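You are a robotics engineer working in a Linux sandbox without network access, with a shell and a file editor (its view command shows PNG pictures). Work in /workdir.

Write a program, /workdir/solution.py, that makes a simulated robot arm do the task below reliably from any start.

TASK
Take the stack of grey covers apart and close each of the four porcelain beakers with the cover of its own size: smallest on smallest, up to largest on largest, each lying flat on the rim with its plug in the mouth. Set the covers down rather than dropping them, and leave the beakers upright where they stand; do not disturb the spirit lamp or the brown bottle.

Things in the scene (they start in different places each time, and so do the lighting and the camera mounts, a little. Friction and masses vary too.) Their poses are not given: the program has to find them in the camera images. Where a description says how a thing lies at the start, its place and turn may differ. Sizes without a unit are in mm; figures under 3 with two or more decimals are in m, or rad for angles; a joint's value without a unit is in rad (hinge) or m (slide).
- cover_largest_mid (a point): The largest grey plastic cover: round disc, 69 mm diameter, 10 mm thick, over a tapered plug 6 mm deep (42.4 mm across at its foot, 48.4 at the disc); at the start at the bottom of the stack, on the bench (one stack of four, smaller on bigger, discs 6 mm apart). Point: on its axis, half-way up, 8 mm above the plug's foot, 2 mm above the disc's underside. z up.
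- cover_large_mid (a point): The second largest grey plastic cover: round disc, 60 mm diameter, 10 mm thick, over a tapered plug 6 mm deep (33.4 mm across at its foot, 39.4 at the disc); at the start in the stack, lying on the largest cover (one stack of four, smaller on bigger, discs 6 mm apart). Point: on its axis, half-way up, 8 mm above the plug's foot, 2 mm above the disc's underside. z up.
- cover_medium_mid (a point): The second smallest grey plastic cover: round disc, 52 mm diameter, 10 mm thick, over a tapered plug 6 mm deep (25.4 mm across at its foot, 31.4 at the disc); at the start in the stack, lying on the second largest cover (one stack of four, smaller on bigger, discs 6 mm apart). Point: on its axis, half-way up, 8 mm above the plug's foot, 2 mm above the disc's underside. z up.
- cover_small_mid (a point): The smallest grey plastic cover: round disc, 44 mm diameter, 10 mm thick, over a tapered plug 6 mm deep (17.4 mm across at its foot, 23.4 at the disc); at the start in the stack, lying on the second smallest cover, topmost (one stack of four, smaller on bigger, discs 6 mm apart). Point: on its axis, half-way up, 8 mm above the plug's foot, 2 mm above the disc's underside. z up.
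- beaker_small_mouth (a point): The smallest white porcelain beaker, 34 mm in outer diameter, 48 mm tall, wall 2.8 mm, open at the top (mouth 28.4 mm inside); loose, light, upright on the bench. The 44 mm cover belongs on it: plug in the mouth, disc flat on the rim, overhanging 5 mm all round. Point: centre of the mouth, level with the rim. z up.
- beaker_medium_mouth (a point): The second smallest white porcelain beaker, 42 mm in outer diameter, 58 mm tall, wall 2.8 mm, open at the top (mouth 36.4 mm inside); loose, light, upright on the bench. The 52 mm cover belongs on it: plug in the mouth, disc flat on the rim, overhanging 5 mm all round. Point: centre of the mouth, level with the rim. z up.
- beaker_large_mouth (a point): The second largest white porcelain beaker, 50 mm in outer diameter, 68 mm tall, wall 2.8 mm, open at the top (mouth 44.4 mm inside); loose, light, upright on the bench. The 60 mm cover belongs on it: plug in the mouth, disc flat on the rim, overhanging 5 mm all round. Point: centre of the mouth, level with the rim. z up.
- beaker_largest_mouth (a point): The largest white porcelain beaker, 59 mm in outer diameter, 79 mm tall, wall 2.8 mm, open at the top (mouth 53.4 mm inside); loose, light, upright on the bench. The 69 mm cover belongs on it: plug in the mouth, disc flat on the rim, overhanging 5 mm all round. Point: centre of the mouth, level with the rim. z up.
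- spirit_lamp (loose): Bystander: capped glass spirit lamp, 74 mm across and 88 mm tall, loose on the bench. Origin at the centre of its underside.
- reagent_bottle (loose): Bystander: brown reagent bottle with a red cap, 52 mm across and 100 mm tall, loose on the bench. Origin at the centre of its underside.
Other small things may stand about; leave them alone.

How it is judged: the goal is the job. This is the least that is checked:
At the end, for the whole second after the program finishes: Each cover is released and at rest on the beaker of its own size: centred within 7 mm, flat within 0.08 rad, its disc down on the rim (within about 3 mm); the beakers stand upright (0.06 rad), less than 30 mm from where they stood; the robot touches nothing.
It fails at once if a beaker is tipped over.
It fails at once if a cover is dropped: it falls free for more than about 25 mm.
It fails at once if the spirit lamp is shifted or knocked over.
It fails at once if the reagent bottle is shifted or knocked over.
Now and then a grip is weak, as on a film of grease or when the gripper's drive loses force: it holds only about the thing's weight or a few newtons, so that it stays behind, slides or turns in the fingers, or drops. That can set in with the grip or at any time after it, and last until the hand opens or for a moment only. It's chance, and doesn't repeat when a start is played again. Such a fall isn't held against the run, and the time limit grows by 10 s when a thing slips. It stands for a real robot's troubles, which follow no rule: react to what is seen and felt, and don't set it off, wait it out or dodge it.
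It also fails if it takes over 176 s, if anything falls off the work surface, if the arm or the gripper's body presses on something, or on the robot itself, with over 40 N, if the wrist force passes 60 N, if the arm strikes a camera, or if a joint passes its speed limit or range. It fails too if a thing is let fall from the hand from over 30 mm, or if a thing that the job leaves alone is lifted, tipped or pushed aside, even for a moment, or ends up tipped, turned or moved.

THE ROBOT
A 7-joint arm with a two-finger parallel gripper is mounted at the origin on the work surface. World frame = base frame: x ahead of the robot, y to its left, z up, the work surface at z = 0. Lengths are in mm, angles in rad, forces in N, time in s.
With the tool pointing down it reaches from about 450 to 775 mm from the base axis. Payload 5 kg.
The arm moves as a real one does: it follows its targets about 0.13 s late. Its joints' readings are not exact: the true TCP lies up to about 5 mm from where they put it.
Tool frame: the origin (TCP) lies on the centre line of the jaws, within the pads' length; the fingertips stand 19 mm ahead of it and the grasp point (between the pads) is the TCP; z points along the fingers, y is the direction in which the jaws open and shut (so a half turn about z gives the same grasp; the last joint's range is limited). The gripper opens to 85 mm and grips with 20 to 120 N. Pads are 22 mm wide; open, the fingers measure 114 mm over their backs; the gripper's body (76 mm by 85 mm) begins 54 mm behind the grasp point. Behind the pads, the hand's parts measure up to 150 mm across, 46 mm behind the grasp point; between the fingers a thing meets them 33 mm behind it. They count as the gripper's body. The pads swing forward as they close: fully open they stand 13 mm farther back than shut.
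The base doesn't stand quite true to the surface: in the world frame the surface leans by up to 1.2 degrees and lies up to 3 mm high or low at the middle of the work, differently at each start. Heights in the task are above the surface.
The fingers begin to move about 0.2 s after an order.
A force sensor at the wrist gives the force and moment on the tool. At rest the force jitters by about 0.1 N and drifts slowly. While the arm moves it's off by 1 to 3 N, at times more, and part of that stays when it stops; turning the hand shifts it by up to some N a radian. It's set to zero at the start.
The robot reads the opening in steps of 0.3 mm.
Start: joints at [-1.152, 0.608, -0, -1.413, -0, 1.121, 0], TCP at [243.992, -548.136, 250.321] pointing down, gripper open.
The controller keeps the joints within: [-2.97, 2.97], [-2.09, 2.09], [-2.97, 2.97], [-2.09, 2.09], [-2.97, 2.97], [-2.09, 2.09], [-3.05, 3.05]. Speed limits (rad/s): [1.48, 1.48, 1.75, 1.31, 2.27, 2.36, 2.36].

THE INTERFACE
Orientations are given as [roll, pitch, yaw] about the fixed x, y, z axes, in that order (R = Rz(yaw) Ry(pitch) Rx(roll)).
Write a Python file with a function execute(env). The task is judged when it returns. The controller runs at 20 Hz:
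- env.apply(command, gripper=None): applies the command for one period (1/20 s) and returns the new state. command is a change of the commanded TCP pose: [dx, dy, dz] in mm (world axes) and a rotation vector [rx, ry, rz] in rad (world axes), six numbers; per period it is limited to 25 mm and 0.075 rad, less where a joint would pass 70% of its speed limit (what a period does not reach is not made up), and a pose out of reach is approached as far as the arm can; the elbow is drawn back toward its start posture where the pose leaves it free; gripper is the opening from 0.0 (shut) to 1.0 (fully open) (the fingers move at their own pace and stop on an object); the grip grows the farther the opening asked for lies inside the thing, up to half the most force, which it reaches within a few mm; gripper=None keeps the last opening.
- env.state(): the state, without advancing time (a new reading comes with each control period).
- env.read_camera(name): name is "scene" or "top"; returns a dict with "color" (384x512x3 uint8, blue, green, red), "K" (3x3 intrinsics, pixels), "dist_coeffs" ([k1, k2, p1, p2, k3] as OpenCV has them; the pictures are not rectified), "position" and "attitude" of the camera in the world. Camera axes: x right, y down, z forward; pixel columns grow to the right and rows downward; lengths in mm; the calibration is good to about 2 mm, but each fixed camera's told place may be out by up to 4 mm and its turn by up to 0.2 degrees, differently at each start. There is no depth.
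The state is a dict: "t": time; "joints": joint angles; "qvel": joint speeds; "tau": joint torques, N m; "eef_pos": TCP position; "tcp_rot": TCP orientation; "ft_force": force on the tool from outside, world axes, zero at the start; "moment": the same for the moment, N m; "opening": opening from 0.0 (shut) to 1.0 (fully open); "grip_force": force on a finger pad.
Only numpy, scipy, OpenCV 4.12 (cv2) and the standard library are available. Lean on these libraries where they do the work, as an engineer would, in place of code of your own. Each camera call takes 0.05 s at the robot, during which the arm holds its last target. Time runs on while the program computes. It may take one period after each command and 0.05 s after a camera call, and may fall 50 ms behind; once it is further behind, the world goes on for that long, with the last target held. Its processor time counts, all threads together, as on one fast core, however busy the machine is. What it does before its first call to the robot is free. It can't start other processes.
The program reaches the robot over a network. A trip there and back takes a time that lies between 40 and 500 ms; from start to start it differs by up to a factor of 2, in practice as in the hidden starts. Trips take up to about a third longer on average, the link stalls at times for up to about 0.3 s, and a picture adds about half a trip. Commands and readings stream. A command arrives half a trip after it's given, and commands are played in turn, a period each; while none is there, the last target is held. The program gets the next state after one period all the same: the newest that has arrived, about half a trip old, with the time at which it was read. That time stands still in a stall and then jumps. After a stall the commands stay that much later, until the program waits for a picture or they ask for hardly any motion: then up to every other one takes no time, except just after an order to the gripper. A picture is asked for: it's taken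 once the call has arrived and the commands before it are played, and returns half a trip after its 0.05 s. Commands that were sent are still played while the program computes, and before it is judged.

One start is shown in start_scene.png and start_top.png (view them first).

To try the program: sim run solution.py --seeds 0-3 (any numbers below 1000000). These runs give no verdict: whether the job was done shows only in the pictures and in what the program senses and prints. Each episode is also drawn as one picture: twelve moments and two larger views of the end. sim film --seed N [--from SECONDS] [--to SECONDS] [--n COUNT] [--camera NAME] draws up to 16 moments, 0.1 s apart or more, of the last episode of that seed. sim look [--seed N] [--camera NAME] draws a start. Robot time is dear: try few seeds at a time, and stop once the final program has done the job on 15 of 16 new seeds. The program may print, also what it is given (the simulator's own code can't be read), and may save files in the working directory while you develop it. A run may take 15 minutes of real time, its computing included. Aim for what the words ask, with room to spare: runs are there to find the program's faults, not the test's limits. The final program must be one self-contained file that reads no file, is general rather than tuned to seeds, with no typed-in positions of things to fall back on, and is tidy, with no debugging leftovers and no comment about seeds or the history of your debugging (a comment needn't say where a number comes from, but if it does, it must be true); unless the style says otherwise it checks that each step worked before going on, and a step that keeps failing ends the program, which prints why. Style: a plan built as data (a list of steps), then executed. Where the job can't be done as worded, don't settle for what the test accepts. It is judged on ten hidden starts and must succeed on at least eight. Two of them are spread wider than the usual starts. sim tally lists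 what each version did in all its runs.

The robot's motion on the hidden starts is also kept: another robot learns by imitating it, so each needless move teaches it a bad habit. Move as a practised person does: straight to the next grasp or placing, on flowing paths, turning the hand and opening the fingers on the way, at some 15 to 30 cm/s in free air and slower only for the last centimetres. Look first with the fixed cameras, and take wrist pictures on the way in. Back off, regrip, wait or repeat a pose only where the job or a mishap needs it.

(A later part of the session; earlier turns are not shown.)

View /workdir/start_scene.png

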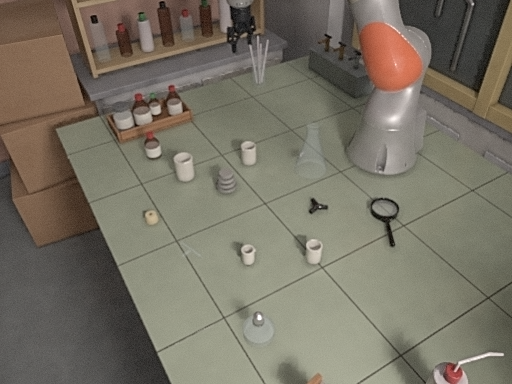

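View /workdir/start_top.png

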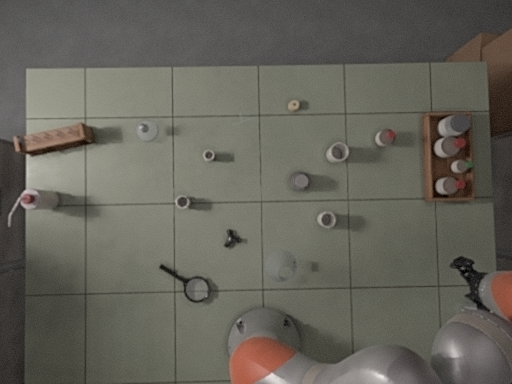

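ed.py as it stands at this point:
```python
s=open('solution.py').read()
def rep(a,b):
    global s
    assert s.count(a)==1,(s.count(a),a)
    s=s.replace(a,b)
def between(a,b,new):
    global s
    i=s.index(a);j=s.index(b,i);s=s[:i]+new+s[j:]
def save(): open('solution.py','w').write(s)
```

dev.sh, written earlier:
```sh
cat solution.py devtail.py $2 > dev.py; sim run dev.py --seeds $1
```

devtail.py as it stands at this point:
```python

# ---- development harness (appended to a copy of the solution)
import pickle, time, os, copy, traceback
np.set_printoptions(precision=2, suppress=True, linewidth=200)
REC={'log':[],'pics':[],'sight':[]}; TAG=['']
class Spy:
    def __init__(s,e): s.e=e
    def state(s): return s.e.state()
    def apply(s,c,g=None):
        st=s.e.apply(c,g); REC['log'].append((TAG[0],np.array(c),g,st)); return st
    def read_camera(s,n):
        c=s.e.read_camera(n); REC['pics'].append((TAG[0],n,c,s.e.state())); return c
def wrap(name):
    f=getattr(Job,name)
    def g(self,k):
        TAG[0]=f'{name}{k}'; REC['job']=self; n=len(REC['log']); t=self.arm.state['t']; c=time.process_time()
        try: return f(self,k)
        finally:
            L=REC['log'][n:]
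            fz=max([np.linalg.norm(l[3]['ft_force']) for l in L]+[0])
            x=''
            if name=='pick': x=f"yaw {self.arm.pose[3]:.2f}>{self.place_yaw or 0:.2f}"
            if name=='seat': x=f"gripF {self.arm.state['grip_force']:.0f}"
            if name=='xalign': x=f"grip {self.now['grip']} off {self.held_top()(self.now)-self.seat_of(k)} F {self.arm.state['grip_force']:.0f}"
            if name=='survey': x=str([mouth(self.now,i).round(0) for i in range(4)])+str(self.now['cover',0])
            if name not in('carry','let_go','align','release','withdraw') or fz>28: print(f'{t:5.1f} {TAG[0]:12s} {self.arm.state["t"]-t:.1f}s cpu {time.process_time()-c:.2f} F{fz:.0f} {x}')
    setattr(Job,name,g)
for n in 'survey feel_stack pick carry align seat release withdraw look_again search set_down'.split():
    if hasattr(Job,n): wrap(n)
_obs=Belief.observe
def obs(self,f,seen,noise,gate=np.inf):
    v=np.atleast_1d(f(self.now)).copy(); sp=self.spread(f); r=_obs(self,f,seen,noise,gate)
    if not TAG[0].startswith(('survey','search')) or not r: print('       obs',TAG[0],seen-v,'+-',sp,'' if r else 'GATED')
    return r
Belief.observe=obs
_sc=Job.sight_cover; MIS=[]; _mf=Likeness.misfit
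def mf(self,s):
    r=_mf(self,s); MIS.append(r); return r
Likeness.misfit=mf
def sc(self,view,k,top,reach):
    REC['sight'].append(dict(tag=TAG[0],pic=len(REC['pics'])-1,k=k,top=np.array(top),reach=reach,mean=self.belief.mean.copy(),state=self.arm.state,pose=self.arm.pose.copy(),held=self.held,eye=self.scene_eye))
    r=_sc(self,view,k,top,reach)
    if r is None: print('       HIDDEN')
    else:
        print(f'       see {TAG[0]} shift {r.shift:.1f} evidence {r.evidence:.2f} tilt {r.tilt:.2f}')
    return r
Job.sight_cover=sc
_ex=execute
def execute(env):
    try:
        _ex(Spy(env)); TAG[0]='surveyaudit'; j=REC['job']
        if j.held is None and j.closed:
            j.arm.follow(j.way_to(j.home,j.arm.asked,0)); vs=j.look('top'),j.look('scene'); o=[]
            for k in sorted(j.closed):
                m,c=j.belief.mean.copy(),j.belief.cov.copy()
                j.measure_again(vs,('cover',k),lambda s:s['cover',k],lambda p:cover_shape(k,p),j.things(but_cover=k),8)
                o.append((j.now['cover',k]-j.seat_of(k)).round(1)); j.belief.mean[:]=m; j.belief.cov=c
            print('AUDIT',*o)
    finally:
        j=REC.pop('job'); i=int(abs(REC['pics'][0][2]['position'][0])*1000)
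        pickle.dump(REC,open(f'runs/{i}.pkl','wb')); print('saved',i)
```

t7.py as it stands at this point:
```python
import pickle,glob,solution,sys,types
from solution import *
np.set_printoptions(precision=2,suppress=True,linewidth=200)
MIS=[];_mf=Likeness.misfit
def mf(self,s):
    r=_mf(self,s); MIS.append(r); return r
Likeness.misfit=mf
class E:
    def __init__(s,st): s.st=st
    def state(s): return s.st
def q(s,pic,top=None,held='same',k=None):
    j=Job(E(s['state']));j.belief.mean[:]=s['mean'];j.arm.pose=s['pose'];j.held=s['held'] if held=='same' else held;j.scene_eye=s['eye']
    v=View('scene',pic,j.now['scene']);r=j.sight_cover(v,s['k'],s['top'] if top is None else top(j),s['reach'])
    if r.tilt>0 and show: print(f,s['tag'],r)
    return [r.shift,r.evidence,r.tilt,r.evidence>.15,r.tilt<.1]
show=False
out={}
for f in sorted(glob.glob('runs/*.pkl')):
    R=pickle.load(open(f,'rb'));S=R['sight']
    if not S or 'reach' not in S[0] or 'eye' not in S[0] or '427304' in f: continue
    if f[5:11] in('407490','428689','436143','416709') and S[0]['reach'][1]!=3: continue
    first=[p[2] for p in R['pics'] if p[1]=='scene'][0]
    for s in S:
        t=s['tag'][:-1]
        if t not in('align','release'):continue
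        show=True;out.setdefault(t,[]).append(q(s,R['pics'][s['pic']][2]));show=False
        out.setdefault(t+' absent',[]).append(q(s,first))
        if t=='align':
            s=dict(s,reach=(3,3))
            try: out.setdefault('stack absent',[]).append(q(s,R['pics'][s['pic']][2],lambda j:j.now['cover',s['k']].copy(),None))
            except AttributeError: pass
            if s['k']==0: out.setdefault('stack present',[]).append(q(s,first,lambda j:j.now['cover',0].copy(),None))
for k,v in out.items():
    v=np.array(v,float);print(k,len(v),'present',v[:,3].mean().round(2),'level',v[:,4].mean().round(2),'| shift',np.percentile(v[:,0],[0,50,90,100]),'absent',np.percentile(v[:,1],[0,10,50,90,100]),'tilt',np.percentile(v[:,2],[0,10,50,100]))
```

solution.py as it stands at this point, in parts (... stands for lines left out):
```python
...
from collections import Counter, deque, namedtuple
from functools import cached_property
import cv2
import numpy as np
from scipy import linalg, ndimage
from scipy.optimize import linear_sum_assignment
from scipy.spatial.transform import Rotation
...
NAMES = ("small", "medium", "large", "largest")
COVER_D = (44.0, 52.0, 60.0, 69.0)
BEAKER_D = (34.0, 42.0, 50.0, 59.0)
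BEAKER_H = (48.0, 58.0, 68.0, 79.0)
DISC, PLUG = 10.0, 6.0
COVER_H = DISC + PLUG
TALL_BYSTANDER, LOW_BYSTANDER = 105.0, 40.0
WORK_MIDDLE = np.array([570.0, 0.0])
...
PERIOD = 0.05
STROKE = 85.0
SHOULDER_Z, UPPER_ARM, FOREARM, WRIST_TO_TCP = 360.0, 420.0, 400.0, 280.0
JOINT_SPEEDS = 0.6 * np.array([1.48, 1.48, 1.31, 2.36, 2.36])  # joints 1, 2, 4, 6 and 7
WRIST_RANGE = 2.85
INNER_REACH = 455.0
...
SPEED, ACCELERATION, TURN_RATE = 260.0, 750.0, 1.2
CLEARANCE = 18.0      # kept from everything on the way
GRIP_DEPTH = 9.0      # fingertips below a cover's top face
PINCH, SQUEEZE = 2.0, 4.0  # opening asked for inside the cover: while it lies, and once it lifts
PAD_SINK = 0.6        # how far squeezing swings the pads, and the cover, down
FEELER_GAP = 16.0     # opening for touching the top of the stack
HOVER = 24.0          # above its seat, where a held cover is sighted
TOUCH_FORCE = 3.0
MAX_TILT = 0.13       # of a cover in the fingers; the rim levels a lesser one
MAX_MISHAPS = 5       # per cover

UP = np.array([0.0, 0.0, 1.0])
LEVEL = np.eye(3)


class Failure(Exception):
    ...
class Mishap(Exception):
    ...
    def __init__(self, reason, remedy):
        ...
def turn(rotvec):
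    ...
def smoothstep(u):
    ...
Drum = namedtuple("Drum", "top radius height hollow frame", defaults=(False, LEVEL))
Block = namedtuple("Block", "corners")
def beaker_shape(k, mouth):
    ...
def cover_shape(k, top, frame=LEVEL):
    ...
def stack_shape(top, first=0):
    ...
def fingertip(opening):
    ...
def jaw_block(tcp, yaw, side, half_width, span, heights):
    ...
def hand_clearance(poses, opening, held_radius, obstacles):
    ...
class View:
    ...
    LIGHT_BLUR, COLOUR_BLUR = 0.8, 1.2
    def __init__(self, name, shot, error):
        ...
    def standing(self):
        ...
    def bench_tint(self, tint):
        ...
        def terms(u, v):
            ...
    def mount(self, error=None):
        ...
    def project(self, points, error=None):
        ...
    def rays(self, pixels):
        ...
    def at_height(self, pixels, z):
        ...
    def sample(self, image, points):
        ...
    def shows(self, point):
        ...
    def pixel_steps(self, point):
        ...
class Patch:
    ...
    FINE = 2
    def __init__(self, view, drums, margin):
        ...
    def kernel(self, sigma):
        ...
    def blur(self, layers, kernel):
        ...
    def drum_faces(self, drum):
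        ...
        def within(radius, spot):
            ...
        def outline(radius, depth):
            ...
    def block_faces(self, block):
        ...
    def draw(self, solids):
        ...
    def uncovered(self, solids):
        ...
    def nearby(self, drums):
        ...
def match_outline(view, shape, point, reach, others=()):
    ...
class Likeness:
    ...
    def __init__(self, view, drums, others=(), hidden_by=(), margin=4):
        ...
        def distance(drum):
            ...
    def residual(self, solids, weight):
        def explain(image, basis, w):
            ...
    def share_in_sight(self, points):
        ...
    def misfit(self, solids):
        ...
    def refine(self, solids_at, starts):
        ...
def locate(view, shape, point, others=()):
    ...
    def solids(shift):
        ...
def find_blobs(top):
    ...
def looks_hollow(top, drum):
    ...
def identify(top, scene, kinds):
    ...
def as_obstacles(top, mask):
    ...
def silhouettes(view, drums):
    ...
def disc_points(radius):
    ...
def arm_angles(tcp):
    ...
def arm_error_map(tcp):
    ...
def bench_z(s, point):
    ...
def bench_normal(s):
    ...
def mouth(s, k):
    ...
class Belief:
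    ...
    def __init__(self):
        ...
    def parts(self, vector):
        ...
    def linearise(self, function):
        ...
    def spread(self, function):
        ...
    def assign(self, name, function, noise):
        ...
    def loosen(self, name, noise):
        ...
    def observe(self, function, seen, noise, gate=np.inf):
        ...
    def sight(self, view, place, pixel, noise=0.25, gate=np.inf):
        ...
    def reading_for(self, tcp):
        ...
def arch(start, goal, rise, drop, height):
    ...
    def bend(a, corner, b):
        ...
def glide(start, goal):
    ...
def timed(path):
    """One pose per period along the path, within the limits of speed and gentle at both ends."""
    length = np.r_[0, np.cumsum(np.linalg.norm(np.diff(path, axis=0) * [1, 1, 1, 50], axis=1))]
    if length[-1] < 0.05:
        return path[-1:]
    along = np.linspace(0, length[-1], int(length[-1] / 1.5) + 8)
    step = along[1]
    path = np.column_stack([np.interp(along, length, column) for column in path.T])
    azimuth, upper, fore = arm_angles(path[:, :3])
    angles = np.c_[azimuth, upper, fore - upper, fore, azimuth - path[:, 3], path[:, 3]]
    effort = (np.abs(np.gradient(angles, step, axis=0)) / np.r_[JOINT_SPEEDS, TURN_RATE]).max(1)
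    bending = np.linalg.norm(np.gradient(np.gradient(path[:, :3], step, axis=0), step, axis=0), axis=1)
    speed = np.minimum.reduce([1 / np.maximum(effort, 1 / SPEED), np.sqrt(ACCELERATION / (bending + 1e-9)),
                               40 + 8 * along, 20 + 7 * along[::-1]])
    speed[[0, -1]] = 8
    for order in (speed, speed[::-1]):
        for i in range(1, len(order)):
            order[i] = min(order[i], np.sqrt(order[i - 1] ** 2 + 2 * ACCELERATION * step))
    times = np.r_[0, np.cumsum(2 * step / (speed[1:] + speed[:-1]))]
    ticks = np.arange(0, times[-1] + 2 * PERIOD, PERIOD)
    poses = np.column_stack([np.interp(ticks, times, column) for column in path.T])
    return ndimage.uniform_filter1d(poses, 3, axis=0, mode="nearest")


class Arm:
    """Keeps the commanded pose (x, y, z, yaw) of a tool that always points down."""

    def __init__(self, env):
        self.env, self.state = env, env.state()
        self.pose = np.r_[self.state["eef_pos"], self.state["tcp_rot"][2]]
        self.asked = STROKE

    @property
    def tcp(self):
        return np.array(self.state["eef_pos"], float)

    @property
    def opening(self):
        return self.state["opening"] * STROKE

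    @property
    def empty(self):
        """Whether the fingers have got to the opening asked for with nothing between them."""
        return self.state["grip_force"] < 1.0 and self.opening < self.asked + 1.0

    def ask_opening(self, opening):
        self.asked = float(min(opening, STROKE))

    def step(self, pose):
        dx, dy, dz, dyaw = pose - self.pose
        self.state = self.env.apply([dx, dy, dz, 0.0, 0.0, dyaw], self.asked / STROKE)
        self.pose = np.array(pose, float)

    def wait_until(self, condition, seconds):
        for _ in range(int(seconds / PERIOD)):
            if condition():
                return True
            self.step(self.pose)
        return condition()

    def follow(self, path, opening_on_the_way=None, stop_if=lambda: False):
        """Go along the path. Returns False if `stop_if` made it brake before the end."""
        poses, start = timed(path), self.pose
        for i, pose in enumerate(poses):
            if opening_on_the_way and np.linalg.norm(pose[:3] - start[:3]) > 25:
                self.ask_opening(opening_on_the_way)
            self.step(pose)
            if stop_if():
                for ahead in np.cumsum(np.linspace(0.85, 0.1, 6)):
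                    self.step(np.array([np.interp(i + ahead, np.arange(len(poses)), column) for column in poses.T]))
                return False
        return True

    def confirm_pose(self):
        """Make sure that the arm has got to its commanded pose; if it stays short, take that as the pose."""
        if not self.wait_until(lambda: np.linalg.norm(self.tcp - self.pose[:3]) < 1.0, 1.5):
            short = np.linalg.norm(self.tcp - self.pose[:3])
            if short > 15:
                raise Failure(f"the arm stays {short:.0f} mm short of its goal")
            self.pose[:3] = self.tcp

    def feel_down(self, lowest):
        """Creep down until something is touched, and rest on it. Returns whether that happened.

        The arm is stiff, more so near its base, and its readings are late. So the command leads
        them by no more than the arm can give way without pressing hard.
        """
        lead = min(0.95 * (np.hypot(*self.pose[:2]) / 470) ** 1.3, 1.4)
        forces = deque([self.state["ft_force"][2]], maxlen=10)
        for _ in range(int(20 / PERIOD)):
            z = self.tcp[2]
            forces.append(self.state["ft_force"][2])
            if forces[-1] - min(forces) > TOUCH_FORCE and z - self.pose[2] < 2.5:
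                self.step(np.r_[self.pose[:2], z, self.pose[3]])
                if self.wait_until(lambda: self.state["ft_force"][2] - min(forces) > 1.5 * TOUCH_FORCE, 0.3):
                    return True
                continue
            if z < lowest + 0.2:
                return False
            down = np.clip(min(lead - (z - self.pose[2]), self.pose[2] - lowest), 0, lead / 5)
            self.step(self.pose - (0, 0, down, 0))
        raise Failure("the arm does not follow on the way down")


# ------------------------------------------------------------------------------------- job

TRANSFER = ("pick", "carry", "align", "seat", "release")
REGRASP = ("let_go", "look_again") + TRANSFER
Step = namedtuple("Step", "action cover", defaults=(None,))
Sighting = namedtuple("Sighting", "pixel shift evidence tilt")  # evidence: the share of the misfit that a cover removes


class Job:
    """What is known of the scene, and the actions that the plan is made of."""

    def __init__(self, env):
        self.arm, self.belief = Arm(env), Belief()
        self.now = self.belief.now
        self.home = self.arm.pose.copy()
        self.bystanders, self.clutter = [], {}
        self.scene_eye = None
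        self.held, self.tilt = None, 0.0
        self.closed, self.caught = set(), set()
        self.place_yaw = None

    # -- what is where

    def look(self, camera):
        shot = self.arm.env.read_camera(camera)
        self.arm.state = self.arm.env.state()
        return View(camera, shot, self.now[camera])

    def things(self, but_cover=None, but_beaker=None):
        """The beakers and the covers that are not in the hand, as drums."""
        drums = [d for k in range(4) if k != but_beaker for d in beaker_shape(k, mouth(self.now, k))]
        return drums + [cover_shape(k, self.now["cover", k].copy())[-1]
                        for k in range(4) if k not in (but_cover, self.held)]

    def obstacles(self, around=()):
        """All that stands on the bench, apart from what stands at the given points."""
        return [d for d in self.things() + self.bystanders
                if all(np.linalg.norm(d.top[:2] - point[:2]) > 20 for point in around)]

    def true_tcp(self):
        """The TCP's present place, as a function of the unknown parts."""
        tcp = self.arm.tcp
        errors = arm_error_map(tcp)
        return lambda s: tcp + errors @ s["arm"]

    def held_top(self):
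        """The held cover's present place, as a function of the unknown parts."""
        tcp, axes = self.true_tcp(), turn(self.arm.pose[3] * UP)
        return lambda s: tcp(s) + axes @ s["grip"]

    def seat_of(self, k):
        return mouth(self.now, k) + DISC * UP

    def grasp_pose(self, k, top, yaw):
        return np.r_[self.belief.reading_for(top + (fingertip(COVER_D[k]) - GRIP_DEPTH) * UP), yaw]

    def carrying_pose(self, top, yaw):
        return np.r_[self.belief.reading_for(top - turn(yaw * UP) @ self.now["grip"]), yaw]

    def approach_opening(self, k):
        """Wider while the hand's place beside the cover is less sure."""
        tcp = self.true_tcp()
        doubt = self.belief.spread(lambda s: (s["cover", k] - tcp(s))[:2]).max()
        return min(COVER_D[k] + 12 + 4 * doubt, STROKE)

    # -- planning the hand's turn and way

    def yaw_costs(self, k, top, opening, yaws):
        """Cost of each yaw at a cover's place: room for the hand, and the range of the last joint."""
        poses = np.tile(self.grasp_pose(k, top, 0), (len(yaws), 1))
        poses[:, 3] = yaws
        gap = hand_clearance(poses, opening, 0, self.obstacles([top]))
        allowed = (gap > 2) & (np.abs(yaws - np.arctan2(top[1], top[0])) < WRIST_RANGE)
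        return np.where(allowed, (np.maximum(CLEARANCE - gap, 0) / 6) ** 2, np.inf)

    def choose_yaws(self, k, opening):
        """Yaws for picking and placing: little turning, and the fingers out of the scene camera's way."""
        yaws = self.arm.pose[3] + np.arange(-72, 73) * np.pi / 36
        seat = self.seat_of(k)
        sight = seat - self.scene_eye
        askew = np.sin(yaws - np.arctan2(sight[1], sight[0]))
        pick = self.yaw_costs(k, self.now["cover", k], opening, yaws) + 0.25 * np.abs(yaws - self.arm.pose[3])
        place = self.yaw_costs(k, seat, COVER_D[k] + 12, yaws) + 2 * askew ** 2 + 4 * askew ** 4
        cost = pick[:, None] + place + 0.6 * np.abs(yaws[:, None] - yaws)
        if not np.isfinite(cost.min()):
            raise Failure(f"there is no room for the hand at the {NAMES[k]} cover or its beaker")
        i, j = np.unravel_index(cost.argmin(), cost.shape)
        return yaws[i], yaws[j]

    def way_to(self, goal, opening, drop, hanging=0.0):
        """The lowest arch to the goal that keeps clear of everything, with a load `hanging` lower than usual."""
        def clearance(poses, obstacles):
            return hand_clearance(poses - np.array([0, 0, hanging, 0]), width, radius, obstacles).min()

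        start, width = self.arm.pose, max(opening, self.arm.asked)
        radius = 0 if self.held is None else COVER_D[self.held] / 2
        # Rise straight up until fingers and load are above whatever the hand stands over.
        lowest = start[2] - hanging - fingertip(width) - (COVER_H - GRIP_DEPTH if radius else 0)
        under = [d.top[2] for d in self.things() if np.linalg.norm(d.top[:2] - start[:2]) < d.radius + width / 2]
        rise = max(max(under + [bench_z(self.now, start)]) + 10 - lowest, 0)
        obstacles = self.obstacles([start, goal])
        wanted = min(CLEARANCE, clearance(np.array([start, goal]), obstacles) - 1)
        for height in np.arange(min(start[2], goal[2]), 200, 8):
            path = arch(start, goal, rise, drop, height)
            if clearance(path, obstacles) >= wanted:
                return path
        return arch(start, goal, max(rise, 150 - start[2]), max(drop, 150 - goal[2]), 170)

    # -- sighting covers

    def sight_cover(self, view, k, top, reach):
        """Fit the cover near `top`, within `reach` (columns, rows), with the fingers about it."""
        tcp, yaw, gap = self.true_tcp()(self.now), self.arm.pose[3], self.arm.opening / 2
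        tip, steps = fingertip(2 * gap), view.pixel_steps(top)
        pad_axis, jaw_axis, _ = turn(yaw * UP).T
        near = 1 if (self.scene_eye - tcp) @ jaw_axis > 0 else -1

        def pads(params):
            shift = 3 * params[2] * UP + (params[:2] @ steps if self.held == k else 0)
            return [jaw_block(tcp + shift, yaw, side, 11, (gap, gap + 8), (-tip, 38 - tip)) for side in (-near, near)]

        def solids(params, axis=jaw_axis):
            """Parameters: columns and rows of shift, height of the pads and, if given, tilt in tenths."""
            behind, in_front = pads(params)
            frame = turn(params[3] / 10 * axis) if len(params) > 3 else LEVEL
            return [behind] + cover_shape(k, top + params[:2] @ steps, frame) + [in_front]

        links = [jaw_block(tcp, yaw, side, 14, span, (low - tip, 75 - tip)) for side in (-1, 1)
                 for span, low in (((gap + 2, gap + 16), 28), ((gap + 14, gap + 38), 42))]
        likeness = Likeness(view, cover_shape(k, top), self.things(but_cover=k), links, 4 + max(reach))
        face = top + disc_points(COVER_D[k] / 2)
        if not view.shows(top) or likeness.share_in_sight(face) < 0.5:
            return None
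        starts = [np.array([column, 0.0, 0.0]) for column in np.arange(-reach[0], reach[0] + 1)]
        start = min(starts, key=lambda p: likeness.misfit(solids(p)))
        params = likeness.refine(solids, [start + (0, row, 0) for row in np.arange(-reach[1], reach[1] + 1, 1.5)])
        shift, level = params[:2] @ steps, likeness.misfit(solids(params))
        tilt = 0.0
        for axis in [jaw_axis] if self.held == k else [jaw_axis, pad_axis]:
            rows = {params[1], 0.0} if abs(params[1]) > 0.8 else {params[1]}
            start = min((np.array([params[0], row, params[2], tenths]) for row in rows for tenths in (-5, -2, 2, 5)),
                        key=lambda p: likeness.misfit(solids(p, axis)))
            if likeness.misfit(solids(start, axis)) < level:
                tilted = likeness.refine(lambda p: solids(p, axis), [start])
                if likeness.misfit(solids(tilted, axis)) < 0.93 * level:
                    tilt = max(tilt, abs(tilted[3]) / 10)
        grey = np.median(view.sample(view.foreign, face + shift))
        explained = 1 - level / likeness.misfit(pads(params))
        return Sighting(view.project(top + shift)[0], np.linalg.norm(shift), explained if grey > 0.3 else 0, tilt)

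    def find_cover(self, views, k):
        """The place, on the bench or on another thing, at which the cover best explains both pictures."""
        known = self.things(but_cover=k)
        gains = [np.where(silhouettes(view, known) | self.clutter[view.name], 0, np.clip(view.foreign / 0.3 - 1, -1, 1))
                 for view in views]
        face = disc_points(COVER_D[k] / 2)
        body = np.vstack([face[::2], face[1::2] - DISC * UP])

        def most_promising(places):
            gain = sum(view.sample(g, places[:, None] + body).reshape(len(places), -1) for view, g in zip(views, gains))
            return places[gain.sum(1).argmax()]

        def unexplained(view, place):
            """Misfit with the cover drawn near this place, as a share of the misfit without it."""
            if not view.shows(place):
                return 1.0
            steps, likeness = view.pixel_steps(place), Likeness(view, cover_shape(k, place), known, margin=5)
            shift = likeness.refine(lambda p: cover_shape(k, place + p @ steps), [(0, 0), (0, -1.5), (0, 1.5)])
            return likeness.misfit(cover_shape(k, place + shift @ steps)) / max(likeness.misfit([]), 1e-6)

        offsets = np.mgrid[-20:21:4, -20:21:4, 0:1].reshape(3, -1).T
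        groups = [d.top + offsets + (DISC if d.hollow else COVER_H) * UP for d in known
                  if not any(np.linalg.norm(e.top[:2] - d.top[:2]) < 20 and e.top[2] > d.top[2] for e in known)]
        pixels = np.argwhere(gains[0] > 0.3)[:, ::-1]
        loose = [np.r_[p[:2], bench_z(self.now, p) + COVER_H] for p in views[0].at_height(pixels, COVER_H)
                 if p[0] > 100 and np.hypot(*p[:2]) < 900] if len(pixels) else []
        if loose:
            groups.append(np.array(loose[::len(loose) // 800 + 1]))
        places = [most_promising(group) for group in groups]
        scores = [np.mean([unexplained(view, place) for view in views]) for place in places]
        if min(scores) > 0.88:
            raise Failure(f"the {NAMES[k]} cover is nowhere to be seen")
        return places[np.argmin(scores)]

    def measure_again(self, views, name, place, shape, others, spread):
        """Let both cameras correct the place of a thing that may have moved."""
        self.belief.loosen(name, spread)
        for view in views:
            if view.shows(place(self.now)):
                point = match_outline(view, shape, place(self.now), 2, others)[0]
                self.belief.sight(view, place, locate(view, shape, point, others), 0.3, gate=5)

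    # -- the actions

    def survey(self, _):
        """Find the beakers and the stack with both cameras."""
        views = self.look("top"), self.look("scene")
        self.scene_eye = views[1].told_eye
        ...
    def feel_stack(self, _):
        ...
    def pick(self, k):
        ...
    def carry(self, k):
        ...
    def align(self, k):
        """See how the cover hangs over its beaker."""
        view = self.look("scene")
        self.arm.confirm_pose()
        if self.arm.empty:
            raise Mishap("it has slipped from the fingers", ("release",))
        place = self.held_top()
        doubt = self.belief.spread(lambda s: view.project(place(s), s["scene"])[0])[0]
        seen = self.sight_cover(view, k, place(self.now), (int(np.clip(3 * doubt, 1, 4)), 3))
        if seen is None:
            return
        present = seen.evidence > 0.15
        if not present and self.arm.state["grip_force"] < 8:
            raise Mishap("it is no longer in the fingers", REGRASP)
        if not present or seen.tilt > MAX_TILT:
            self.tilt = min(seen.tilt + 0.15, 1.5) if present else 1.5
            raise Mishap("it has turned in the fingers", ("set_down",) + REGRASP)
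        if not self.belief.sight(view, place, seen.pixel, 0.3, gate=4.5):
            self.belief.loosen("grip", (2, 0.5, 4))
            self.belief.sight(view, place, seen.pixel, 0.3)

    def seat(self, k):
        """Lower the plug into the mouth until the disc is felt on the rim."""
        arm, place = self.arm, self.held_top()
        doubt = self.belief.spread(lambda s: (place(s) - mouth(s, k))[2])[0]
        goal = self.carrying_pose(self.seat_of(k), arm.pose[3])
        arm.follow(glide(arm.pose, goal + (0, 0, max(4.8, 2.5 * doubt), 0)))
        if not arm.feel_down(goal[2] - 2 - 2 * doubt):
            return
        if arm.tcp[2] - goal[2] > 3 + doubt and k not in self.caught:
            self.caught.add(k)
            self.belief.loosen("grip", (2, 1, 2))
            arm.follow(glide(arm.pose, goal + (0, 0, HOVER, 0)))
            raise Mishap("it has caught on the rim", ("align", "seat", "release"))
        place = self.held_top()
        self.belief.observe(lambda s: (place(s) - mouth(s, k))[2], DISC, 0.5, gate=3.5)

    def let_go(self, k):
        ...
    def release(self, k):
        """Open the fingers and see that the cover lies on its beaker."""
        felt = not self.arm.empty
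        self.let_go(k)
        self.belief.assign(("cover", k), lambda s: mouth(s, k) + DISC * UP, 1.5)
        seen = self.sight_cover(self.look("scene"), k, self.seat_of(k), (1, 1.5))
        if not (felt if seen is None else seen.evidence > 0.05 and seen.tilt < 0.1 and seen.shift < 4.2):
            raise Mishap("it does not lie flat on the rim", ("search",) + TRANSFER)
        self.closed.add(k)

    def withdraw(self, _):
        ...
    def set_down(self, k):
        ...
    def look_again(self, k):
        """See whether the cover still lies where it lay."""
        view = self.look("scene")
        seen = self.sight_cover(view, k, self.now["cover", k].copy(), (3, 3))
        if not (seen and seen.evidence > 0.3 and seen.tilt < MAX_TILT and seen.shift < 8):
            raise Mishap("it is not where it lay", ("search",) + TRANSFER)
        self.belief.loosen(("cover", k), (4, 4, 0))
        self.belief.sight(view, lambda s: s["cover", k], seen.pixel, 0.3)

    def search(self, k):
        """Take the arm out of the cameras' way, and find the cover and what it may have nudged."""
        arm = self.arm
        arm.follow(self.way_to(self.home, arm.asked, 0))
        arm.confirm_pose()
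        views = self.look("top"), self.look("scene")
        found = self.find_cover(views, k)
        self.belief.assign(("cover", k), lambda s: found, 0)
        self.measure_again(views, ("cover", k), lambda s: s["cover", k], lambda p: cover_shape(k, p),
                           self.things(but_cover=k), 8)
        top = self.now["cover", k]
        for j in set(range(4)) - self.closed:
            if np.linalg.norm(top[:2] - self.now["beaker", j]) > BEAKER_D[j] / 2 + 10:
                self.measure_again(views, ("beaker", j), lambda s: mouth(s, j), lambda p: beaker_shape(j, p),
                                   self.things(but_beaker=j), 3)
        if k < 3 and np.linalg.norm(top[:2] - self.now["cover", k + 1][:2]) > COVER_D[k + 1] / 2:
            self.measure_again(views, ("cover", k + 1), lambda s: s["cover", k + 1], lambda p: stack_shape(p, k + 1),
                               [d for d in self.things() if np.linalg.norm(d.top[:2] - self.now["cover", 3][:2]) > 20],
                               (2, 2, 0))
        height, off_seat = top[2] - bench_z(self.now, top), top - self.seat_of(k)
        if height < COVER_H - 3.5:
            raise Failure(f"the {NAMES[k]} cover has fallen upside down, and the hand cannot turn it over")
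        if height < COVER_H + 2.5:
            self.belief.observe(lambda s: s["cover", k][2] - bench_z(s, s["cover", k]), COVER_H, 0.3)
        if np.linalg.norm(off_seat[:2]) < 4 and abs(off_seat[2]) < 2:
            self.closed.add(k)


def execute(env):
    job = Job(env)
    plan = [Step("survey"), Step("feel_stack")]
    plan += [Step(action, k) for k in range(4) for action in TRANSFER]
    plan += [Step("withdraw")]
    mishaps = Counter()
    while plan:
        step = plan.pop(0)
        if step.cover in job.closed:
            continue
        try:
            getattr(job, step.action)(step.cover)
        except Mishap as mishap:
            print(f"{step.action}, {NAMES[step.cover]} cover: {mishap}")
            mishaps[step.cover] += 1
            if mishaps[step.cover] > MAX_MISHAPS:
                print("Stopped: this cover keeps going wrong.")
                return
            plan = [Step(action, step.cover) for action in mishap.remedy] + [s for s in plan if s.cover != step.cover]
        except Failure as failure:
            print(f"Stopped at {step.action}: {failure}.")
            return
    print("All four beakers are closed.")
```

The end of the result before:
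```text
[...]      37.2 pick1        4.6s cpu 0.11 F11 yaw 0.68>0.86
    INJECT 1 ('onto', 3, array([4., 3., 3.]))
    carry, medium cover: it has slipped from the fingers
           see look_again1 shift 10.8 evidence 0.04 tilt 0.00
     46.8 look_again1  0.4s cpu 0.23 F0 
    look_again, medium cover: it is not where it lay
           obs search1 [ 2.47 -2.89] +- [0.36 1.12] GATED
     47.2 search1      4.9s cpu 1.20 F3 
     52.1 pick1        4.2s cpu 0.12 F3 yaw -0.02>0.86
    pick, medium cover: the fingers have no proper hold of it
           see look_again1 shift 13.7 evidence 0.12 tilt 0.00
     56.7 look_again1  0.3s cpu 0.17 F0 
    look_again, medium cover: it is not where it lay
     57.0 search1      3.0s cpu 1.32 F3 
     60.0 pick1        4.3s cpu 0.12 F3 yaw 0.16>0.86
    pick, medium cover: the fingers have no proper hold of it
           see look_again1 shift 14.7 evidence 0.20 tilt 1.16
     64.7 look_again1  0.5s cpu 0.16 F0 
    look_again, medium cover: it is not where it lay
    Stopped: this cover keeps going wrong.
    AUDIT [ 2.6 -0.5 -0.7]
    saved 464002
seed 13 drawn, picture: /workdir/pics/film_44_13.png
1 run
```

```bash
cd /workdir; python3 - <<'E'
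from ed import *
between("    def yaw_costs","    def way_to",'''    def yaw_costs(self, k, top, opening, yaws):
        """Cost of each yaw with cover k at this place: room for the hand, and the range of the last joint."""
        poses = np.c_[np.tile(self.grasp_pose(k, top, 0)[:3], (len(yaws), 1)), yaws]
        earlier = [cover_shape(j, self.seat_of(j))[-1] for j in range(k)]
        gap = hand_clearance(poses, opening, 0, self.obstacles([top], earlier))
        allowed = (gap > 2) & (np.abs(yaws - np.arctan2(top[1], top[0])) < WRIST_RANGE)
        return np.where(allowed, (np.maximum(CLEARANCE - gap, 0) / 6) ** 2, NO_WAY)

    def choose_yaws(self, k, opening):
        """Yaws for picking and placing cover k, with an eye to the later covers.

        The hand should turn little, above all when loaded, and not hide its load from the scene camera.
        """
        yaws = self.arm.pose[3] + np.arange(-72, 73) * np.pi / 36
        turning = np.abs(yaws[:, None] - yaws)
        onward = np.zeros(len(yaws))
        for j in range(3, k - 1, -1):
            seat = self.seat_of(j)
            sight = seat - self.scene_eye
            askew = np.sin(yaws - np.arctan2(sight[1], sight[0]))
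            pick = self.yaw_costs(j, self.now["cover", j], opening if j == k else COVER_D[j] + 16, yaws)
            place = self.yaw_costs(j, seat, COVER_D[j] + 12, yaws)
            transfer = pick[:, None] + 0.8 * turning + place + 2 * askew ** 2 + 4 * askew ** 4 + onward
            onward = (0.6 * turning + transfer.min(1)).min(1)
        at_pick = (0.3 * np.abs(yaws - self.arm.pose[3]) + transfer.min(1)).argmin()
        at_place = transfer[at_pick].argmin()
        if max(pick[at_pick], place[at_place]) == NO_WAY:
            raise Failure(f"there is no room for the hand at the {NAMES[k]} cover or its beaker")
        return yaws[at_pick], yaws[at_place]

''')
rep('''    def obstacles(self, around=()):
        """All that stands on the bench, apart from what stands at the given points."""
        return [d for d in self.things() + self.bystanders
                if all(np.linalg.norm(d.top[:2] - point[:2]) > 20 for point in around)]
''','''    def obstacles(self, around=(), to_come=()):
        """All that stands on the bench, apart from the beakers and covers at the given points."""
        return self.bystanders + [d for d in self.things() + list(to_come)
                                  if all(np.linalg.norm(d.top[:2] - point[:2]) > 20 for point in around)]
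''')
rep("MAX_MISHAPS = 5 ","NO_WAY = 1000.0       # cost of a pose that the hand cannot take\nMAX_MISHAPS = 6 ")
rep('''        seen = self.sight_cover(view, k, self.now["cover", k].copy(), (3, 3))
''','''        top = self.now["cover", k].copy()
        seen = self.sight_cover(view, k, top, (3, 3))
        # On the stack, the next cover down could pass for this one, shifted.
        leeway = 8 if top[2] - bench_z(self.now, top) > 1.5 * COVER_H else 15
''')
rep("seen.shift < 8)","seen.shift < leeway)")
rep("(0.3 * np.abs(yaws - self.arm.pose[3])","((0.6 if k else 0.3) * np.abs(yaws - self.arm.pose[3])")
save()
E
sed -i "s/^FAULTS=.*/FAULTS={(0,0):('shift',-12,6),(1,0):('onto',0,np.array([3,3,17.])),(2,0):('onto',2,np.array([1,1,3.])),(3,0):('onto',3,np.array([7,4,7.]))}/" fault.py; sh dev.sh 13 fault.py
```

```text
seed 13: ran (103.57 s, 6.47 s of it while the program computed)
  peaks (forces smoothed over 0.04 s; joint_speed as a share of its limit): {'wrist_N': 27.66, 'joint_speed': 0.51}
  printed:
      0.0 surveyNone   0.4s cpu 1.15 F0 [array([ 450., -454.,   46.]), array([428., -13.,  59.]), array([594., -50.,  68.]), array([626., 237.,  81.])][523.22 256.04  66.73]
           obs feel_stackNone [-1.16] +- [2.91] 
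      0.4 feel_stackNone 8.9s cpu 0.17 F26 
      9.3 pick0        1.1s cpu 0.04 F6 yaw 0.77>0.94
    INJECT 0 ('shift', -12, 6)
    carry, small cover: it has slipped from the fingers
           see look_again0 shift 10.7 evidence 0.51 tilt 0.00
     14.1 look_again0  0.4s cpu 0.10 F0 
    look_again, small cover: it is not where it lay
     14.6 search0      4.9s cpu 0.88 F3 
     19.5 pick0        5.7s cpu 0.12 F10 yaw 0.94>0.94
           see align0 shift 3.4 evidence 0.56 tilt 0.00
           obs align0 [ 0.8  -0.44] +- [0.86 0.61] 
           obs seat0 [-0.96] +- [2.18] 
     29.2 seat0        2.2s cpu 0.04 F10 gripF 61
           see release0 shift 1.2 evidence 0.33 tilt 0.00
     32.1 pick1        4.3s cpu 0.10 F13 yaw 0.68>0.68
    INJECT 1 ('onto', 0, array([ 3.,  3., 17.]))
    carry, medium cover: it has slipped from the fingers
           see look_again1 shift 10.0 evidence 0.05 tilt 0.00
     43.6 look_again1  0.3s cpu 0.21 F0 
    look_again, medium cover: it is not where it lay
     43.9 search1      3.4s cpu 0.91 F3 
     47.3 pick1        3.9s cpu 0.08 F5 yaw 0.94>0.94
           see align1 shift 3.9 evidence 0.72 tilt 0.00
           obs align1 [-0.82 -0.93] +- [0.52 0.43] 
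           obs seat1 [-1.09] +- [1.78] 
     54.0 seat1        2.5s cpu 0.05 F11 gripF 63
           see release1 shift 1.1 evidence 0.56 tilt 0.00
     57.3 pick2        2.7s cpu 0.07 F9 yaw 0.68>0.86
    INJECT 2 ('onto', 2, array([1., 1., 3.]))
    carry, large cover: it has slipped from the fingers
           see look_again2 shift 7.4 evidence 0.10 tilt 0.00
     65.8 look_again2  0.4s cpu 0.11 F0 
    look_again, large cover: it is not where it lay
     66.2 search2      3.9s cpu 0.90 F2 
     70.1 pick3        5.6s cpu 0.13 F13 yaw -1.06>-1.94
    INJECT 3 ('onto', 3, array([7., 4., 7.]))
    carry, largest cover: it has slipped from the fingers
           see look_again3 shift 4.3 evidence 0.00 tilt 0.00
     80.9 look_again3  0.3s cpu 0.24 F0 
    look_again, largest cover: it is not where it lay
     81.2 search3      5.0s cpu 0.84 F2 
     86.2 pick3        5.4s cpu 0.09 F12 yaw -2.02>-2.02
           see align3 shift 5.1 evidence 0.44 tilt 0.00
           obs align3 [-0.91 -1.77] +- [0.5  0.34] 
           obs seat3 [-2.] +- [1.29] 
     92.7 seat3        2.2s cpu 0.04 F5 gripF 67
           see release3 shift 4.0 evidence 0.36 tilt 0.00
    All four beakers are closed.
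    AUDIT [ 2.6  0.2 -0.5] [-0.5 -1.1  0.7] [ 1.3  1.3 -0.4] [ 7.6 -1.4  2.5]
    saved 464002
seed 13 drawn, picture: /workdir/pics/film_45_13.png
1 run
```

```bash
cd /workdir; python3 - <<'E'
import pickle
from solution import *
R=pickle.load(open('runs/464002.pkl','rb'));s=R['sight'][-1];o=[]
for tag,n,c,st in R['pics'][:2]+R['pics'][-6:]:
    v=View(n,c,s['mean'][7:14] if n=='scene' else s['mean'][:7]);u,w=v.project(s['top'])[0].round().astype(int)
    a=cv2.resize(c['color'][w-20:w+40,u-20:u+20],None,fx=6,fy=6,interpolation=cv2.INTER_CUBIC)
    for z,r in((-10,29.5),(-89,26)):
      for q in v.project(s['top']+np.array([[r*np.cos(t),r*np.sin(t),z] for t in np.arange(0,6.3,.3)])): cv2.circle(a,tuple(((q-(u-20,w-20)+.5)*6).astype(int)),1,(0,0,255))
    cv2.putText(a,tag,(0,20),0,.7,(0,0,255),2);o.append(a)
cv2.imwrite('a.png',np.hstack(o))
E
```

View /workdir/a.png

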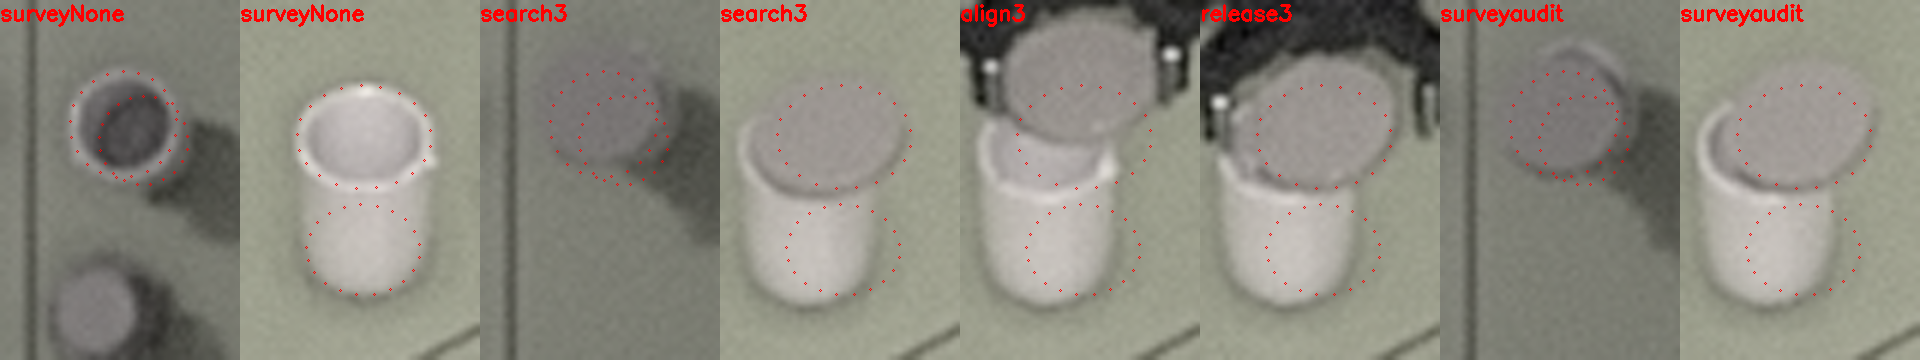

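```bash
cd /workdir; python3 - <<'E'
from ed import *
rep('''    def measure_again(self, views, name, place, shape, others, spread):
        """Let both cameras correct the place of a thing that may have moved."""
        self.belief.loosen(name, spread)
        for view in views:
            if view.shows(place(self.now)):
                point = match_outline(view, shape, place(self.now), 2, others)[0]
                self.belief.sight(view, place, locate(view, shape, point, others), 0.3, gate=5)
''','''    def measure_again(self, views, name, shape, others, spread):
        """Let both cameras correct the place of a cover that may have moved."""
        self.belief.loosen(name, spread)
        for view in views:
            if view.shows(self.now[name]):
                point = match_outline(view, shape, self.now[name], 2, others)[0]
                self.belief.sight(view, lambda s: s[name], locate(view, shape, point, others), 0.3, gate=5)

    def recheck_beaker(self, view, k, load=()):
        """After a mishap a beaker may have been pushed along the bench: follow it in the scene view."""
        if not self.had_mishap or not view.shows(mouth(self.now, k)):
            return
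        place = mouth(self.now, k)
        steps = view.pixel_steps(place)
        likeness = Likeness(view, beaker_shape(k, place), self.things(but_beaker=k) + list(load), margin=12)
        shift = likeness.refine(lambda p: beaker_shape(k, place + p @ steps), np.mgrid[-9:10:3, -6:7:2].reshape(2, -1).T)
        if np.linalg.norm(shift @ steps) > 2:
            self.belief.loosen(("beaker", k), 15)
            self.belief.sight(view, lambda s: mouth(s, k), view.project(place + shift @ steps)[0], 0.35)
''')
between('        self.measure_again(views, ("cover", k), lambda','        height, off_seat =','''        self.measure_again(views, ("cover", k), lambda p: cover_shape(k, p), self.things(but_cover=k), 8)
        top = self.now["cover", k]
        for j in set(range(4)) - self.closed:
            self.recheck_beaker(views[1], j)
        if k < 3 and np.linalg.norm(top[:2] - self.now["cover", k + 1][:2]) > COVER_D[k + 1] / 2:
            apart = [d for d in self.things() if np.linalg.norm(d.top[:2] - self.now["cover", 3][:2]) > 20]
            self.measure_again(views, ("cover", k + 1), lambda p: stack_shape(p, k + 1), apart, (2, 2, 0))
''')
rep('''        place = self.held_top()
        doubt = self.belief.spread(lambda s: view.project''','''        place = self.held_top()
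        self.recheck_beaker(view, k, cover_shape(k, place(self.now)))
        doubt = self.belief.spread(lambda s: view.project''')
rep('''        seen = self.sight_cover(self.look("scene"), k, self.seat_of(k), (1, 1.5))
''','''        view = self.look("scene")
        self.recheck_beaker(view, k)
        seen = self.sight_cover(view, k, self.seat_of(k), (1, 1.5))
''')
rep("        self.place_yaw = None\n","        self.place_yaw = None\n        self.had_mishap = False\n")
rep("            mishaps[step.cover] += 1\n","            job.had_mishap = True\n            mishaps[step.cover] += 1\n")
rep("seen.shift < 4.2","seen.shift < 3.8")
save()
d=open('devtail.py').read()
d=d.replace("('cover',k),lambda s:s['cover',k],lambda p","('cover',k),lambda p")
d=d.replace("                m,c=j.belief","                b=j.seat_of(k); j.had_mishap=True; j.recheck_beaker(vs[1],k)\n                if np.abs(b-j.seat_of(k)).max()>.01: print('   beaker',k,'moved',j.seat_of(k)-b)\n                m,c=j.belief")
open('devtail.py','w').write(d)
E
cat > t8.py <<'E'
import pickle,glob,time
from solution import *
np.set_printoptions(precision=1,suppress=True,linewidth=200)
class E:
    def __init__(s,st): s.st=st
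    def state(s): return s.st
rng=np.random.default_rng(0);err={0:[],1:[]};t0=time.process_time();n=0
for f in sorted(glob.glob('runs/*.pkl')):
    R=pickle.load(open(f,'rb'));S=R['sight']
    if not S or S[0]['reach'][1]!=3 or '427304' in f: continue
    for s in S:
        if s['tag'][:-1] not in('align','release'):continue
        for m in (0,1):
            j=Job(E(s['state']));j.belief.mean[:]=s['mean'];j.belief.cov*=1e-6;j.arm.pose=s['pose'];j.held=s['held'];j.had_mishap=True;k=s['k']
            b=j.now['beaker',k].copy();j.now['beaker',k][:]+=m*rng.uniform(-13,13,2)
            j.recheck_beaker(View('scene',R['pics'][s['pic']][2],j.now['scene']),k,cover_shape(k,s['top']) if j.held is not None else ());n+=1
            e=j.now['beaker',k]-b;err[m].append(np.linalg.norm(e))
            if err[m][-1]>2.5: print(f,s['tag'],m,e)
print([np.percentile(e,[50,90]) for e in err.values()],(time.process_time()-t0)/n,n)
E
OPENBLAS_NUM_THREADS=1 python3 t8.py
```

```text
runs/398553.pkl align3 1 [-1. -5.]
runs/407490.pkl align3 1 [1.5 2.9]
runs/412853.pkl release2 1 [2.6 0.8]
runs/412853.pkl release3 1 [2.7 3.1]
runs/416709.pkl align3 1 [2.2 1.4]
runs/436143.pkl release1 1 [0.  4.4]
runs/442417.pkl align2 1 [-1.4 -2.7]
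runs/464002.pkl align3 0 [15.5 -4.3]
runs/464002.pkl align3 1 [16.  -4.2]
runs/464002.pkl release3 0 [14.5 -4.9]
runs/464002.pkl release3 1 [14.4 -4.1]
runs/471182.pkl release1 1 [-3.  -1.8]
[array([0., 0.]), array([1.5, 2.7])] 0.35269641615340913 176
```

```bash
cd /workdir; python3 - <<'E'
from ed import *
between("    def recheck_beaker","    # -- the actions",'''    def recheck_beaker(self, view, k, load=()):
        """Follow, in the scene view, a beaker that a mishap may have pushed along the bench."""
        starts = np.mgrid[-9:10:3, -6:7:2].reshape(2, -1).T
        for _ in range(2):
            place = mouth(self.now, k)
            if not view.shows(place):
                return
            steps = view.pixel_steps(place)
            likeness = Likeness(view, beaker_shape(k, place), self.things(but_beaker=k) + list(load), margin=12)
            shift = likeness.refine(lambda p: beaker_shape(k, place + p @ steps), starts) @ steps
            if np.linalg.norm(shift) < 2:
                return
            self.belief.loosen(("beaker", k), 15)
            self.belief.sight(view, lambda s: mouth(s, k), view.project(place + shift)[0], 0.35)

''')
rep("        self.recheck_beaker(view, k, cover_shape","        if k in self.jostled:\n            self.recheck_beaker(view, k, cover_shape")
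rep("        self.recheck_beaker(view, k)\n","        if k in self.jostled:\n            self.recheck_beaker(view, k)\n")
rep("        self.had_mishap = False\n","")
rep("self.closed, self.caught = set(), set()","self.closed, self.caught, self.jostled = set(), set(), set()")
rep("            job.had_mishap = True\n","            job.jostled.add(step.cover)\n")
rep('''            self.recheck_beaker(views[1], j)
''','''            self.recheck_beaker(views[1], j)
            if np.linalg.norm(top[:2] - self.now["beaker", j]) < 80:
                self.jostled.add(j)
''')
save()
E
sh dev.sh 100-105 > o.txt; grep -E "^seed.*(ran|stop)|peaks|AUDIT|cover:|Stopped|All four|moved|GATED|HIDDEN|feel_stack|Error|pick|seat. " o.txt | cut -c1-150
```

```text
seed 100: ran (49.51 s, 3.7 s of it while the program computed)
  peaks (forces smoothed over 0.04 s; joint_speed as a share of its limit): {'wrist_N': 21.38, 'joint_speed': 0.45}
           obs feel_stackNone [-2.77] +- [2.87] 
      0.3 feel_stackNone 7.6s cpu 0.11 F20 
      7.9 pick0        1.0s cpu 0.03 F8 yaw -2.02>-2.02
           obs seat0 [0.33] +- [1.21] 
     10.7 seat0        2.0s cpu 0.03 F12 gripF 54
     13.3 pick1        2.4s cpu 0.07 F8 yaw -2.02>-2.02
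           obs seat1 [1.31] +- [2.] 
     19.0 seat1        2.5s cpu 0.04 F10 gripF 57
     22.1 pick2        3.7s cpu 0.09 F10 yaw -2.02>-2.02
     27.4 seat2        4.7s cpu 0.07 F4 gripF 27
     32.7 pick3        2.1s cpu 0.04 F17 yaw -2.02>-2.02
     37.1 seat3        4.6s cpu 0.07 F3 gripF 23
    All four beakers are closed.
    AUDIT [ 0.9  0.6 -0.3] [-0.4  2.5 -0.5] [ 0.6 -0.  -0.7] [ 0.3  0.9 -0.4]
seed 101: ran (45.46 s, 4.02 s of it while the program computed)
  peaks (forces smoothed over 0.04 s; joint_speed as a share of its limit): {'wrist_N': 20.33, 'joint_speed': 0.59}
           obs feel_stackNone [-3.08] +- [2.92] 
      0.3 feel_stackNone 7.0s cpu 0.12 F20 
      7.3 pick0        1.0s cpu 0.03 F7 yaw -2.11>-2.11
           obs seat0 [0.88] +- [1.9] 
     11.4 seat0        2.4s cpu 0.04 F12 gripF 58
     14.4 pick1        3.3s cpu 0.07 F10 yaw -2.20>-2.20
           obs seat1 [1.1] +- [1.73] 
     20.5 seat1        2.2s cpu 0.04 F10 gripF 60
     23.3 pick2        3.2s cpu 0.08 F9 yaw -2.02>-2.02
           obs seat2 [-0.26] +- [0.51] 
     28.2 seat2        2.1s cpu 0.03 F10 gripF 62
     31.1 pick3        2.1s cpu 0.04 F8 yaw -2.02>-2.02
           obs seat3 [0.25] +- [0.51] 
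     34.8 seat3        2.2s cpu 0.03 F9 gripF 66
    All four beakers are closed.
    AUDIT [ 0.4  3.5 -0.5] [-0.5 -1.  -1.3] [-0.9 -0.2 -1.1] [-1.4  0.1 -0.9]
seed 102: ran (51.99 s, 3.98 s of it while the program computed)
  peaks (forces smoothed over 0.04 s; joint_speed as a share of its limit): {'wrist_N': 23.41, 'joint_speed': 0.6}
           obs feel_stackNone [1.64] +- [2.69] 
      0.3 feel_stackNone 8.4s cpu 0.14 F26 
      8.7 pick0        1.0s cpu 0.03 F9 yaw -1.94>-1.94
    align, small cover: it has turned in the fingers
     15.3 pick0        0.8s cpu 0.03 F4 yaw -1.94>-1.94
           obs seat0 [-0.63] +- [0.68] 
     17.6 seat0        1.9s cpu 0.03 F11 gripF 60
     20.1 pick1        3.5s cpu 0.07 F13 yaw -1.94>-1.94
     25.8 seat1        3.0s cpu 0.05 F2 gripF 12
     29.4 pick2        2.8s cpu 0.06 F13 yaw -1.94>-1.94
           obs seat2 [-1.1] +- [1.2] 
     34.3 seat2        1.7s cpu 0.03 F8 gripF 63
     36.6 pick3        2.6s cpu 0.04 F20 yaw -2.11>-2.11
           obs seat3 [-0.44] +- [0.78] 
     40.9 seat3        2.1s cpu 0.03 F10 gripF 66
    All four beakers are closed.
    AUDIT [ 1.  -0.4 -1.2] [-0.6 -1.6 -0.9] [-0.6 -0.3 -1.1] [-0.4 -0.5 -0.9]
seed 103: ran (52.14 s, 4.31 s of it while the program computed)
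  peaks (forces smoothed over 0.04 s; joint_speed as a share of its limit): {'wrist_N': 28.33, 'joint_speed': 0.53}
           obs feel_stackNone [2.55] +- [3.03] 
      0.4 feel_stackNone 9.0s cpu 0.14 F26 
      9.4 pick0        1.0s cpu 0.03 F12 yaw -2.02>-2.02
           obs seat0 [-0.75] +- [1.97] 
     13.8 seat0        2.7s cpu 0.04 F12 gripF 58
     17.3 pick1        4.0s cpu 0.08 F11 yaw -2.02>-2.02
           obs seat1 [-1.57] +- [1.11] 
     23.5 seat1        2.0s cpu 0.03 F7 gripF 60
     26.3 pick2        2.8s cpu 0.07 F18 yaw -2.02>-2.02
           obs seat2 [-0.52] +- [0.75] 
     32.0 seat2        2.2s cpu 0.04 F9 gripF 63
     34.9 pick3        3.4s cpu 0.08 F23 yaw -2.02>-2.02
           obs seat3 [-0.37] +- [0.6] 
     40.3 seat3        2.2s cpu 0.03 F15 gripF 66
    All four beakers are closed.
       beaker 1 moved [2.73 2.47 0.03]
       beaker 3 moved [ -8.14 -19.58  -0.11]
    AUDIT [-0.7 -2.1 -1.3] [-3.7 -4.2 -1.7] [-0.6 -0.6 -1.1] [ 7.5 20.2 -0.3]
seed 104: ran (39.81 s, 3.82 s of it while the program computed)
  peaks (forces smoothed over 0.04 s; joint_speed as a share of its limit): {'wrist_N': 21.97, 'joint_speed': 0.53}
           obs feel_stackNone [-1.11] +- [2.7] 
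      0.3 feel_stackNone 7.1s cpu 0.13 F24 
      7.4 pick0        0.9s cpu 0.03 F10 yaw -1.94>-1.94
           obs seat0 [0.52] +- [1.19] 
     10.2 seat0        2.0s cpu 0.04 F9 gripF 58
     12.7 pick1        2.4s cpu 0.07 F9 yaw -2.11>-2.11
           obs seat1 [-0.1] +- [0.8] 
     16.6 seat1        1.9s cpu 0.04 F14 gripF 61
     19.1 pick2        1.9s cpu 0.05 F14 yaw -2.11>-2.11
           obs seat2 [-0.42] +- [0.74] 
     23.0 seat2        2.1s cpu 0.04 F11 gripF 63
     25.7 pick3        2.4s cpu 0.08 F12 yaw -2.11>-2.11
           obs seat3 [-0.07] +- [0.98] 
     30.1 seat3        2.1s cpu 0.04 F10 gripF 66
    All four beakers are closed.
    AUDIT [-0.5  1.6 -0.1] [ 0.3 -0.1 -2. ] [ 0.4  0.7 -0.6] [-0.6  1.4  0.7]
seed 105: ran (48.68 s, 3.48 s of it while the program computed)
  peaks (forces smoothed over 0.04 s; joint_speed as a share of its limit): {'wrist_N': 22.75, 'joint_speed': 0.46}
           obs feel_stackNone [-3.8] +- [2.89] 
      0.4 feel_stackNone 7.5s cpu 0.13 F22 
      7.9 pick0        1.0s cpu 0.03 F6 yaw 0.68>0.68
           obs seat0 [2.93] +- [1.49] 
     11.1 seat0        3.5s cpu 0.07 F8 gripF 58
     15.3 pick1        2.8s cpu 0.07 F8 yaw 1.12>1.12
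           obs seat1 [-1.67] +- [2.14] 
     21.8 seat1        2.2s cpu 0.05 F11 gripF 60
     24.8 pick2        4.0s cpu 0.11 F9 yaw 1.12>1.12
           obs seat2 [0.05] +- [0.5] 
     30.6 seat2        2.3s cpu 0.05 F7 gripF 62
     33.6 pick3        2.3s cpu 0.05 F12 yaw 1.12>1.12
           obs seat3 [-0.42] +- [0.59] 
     38.7 seat3        2.1s cpu 0.04 F7 gripF 65
    All four beakers are closed.
    AUDIT [2.3 1.8 1.4] [ 1.3  0.2 -0.1] [-0.2  1.1 -0.2] [ 0.1  0.5 -0.8]
```

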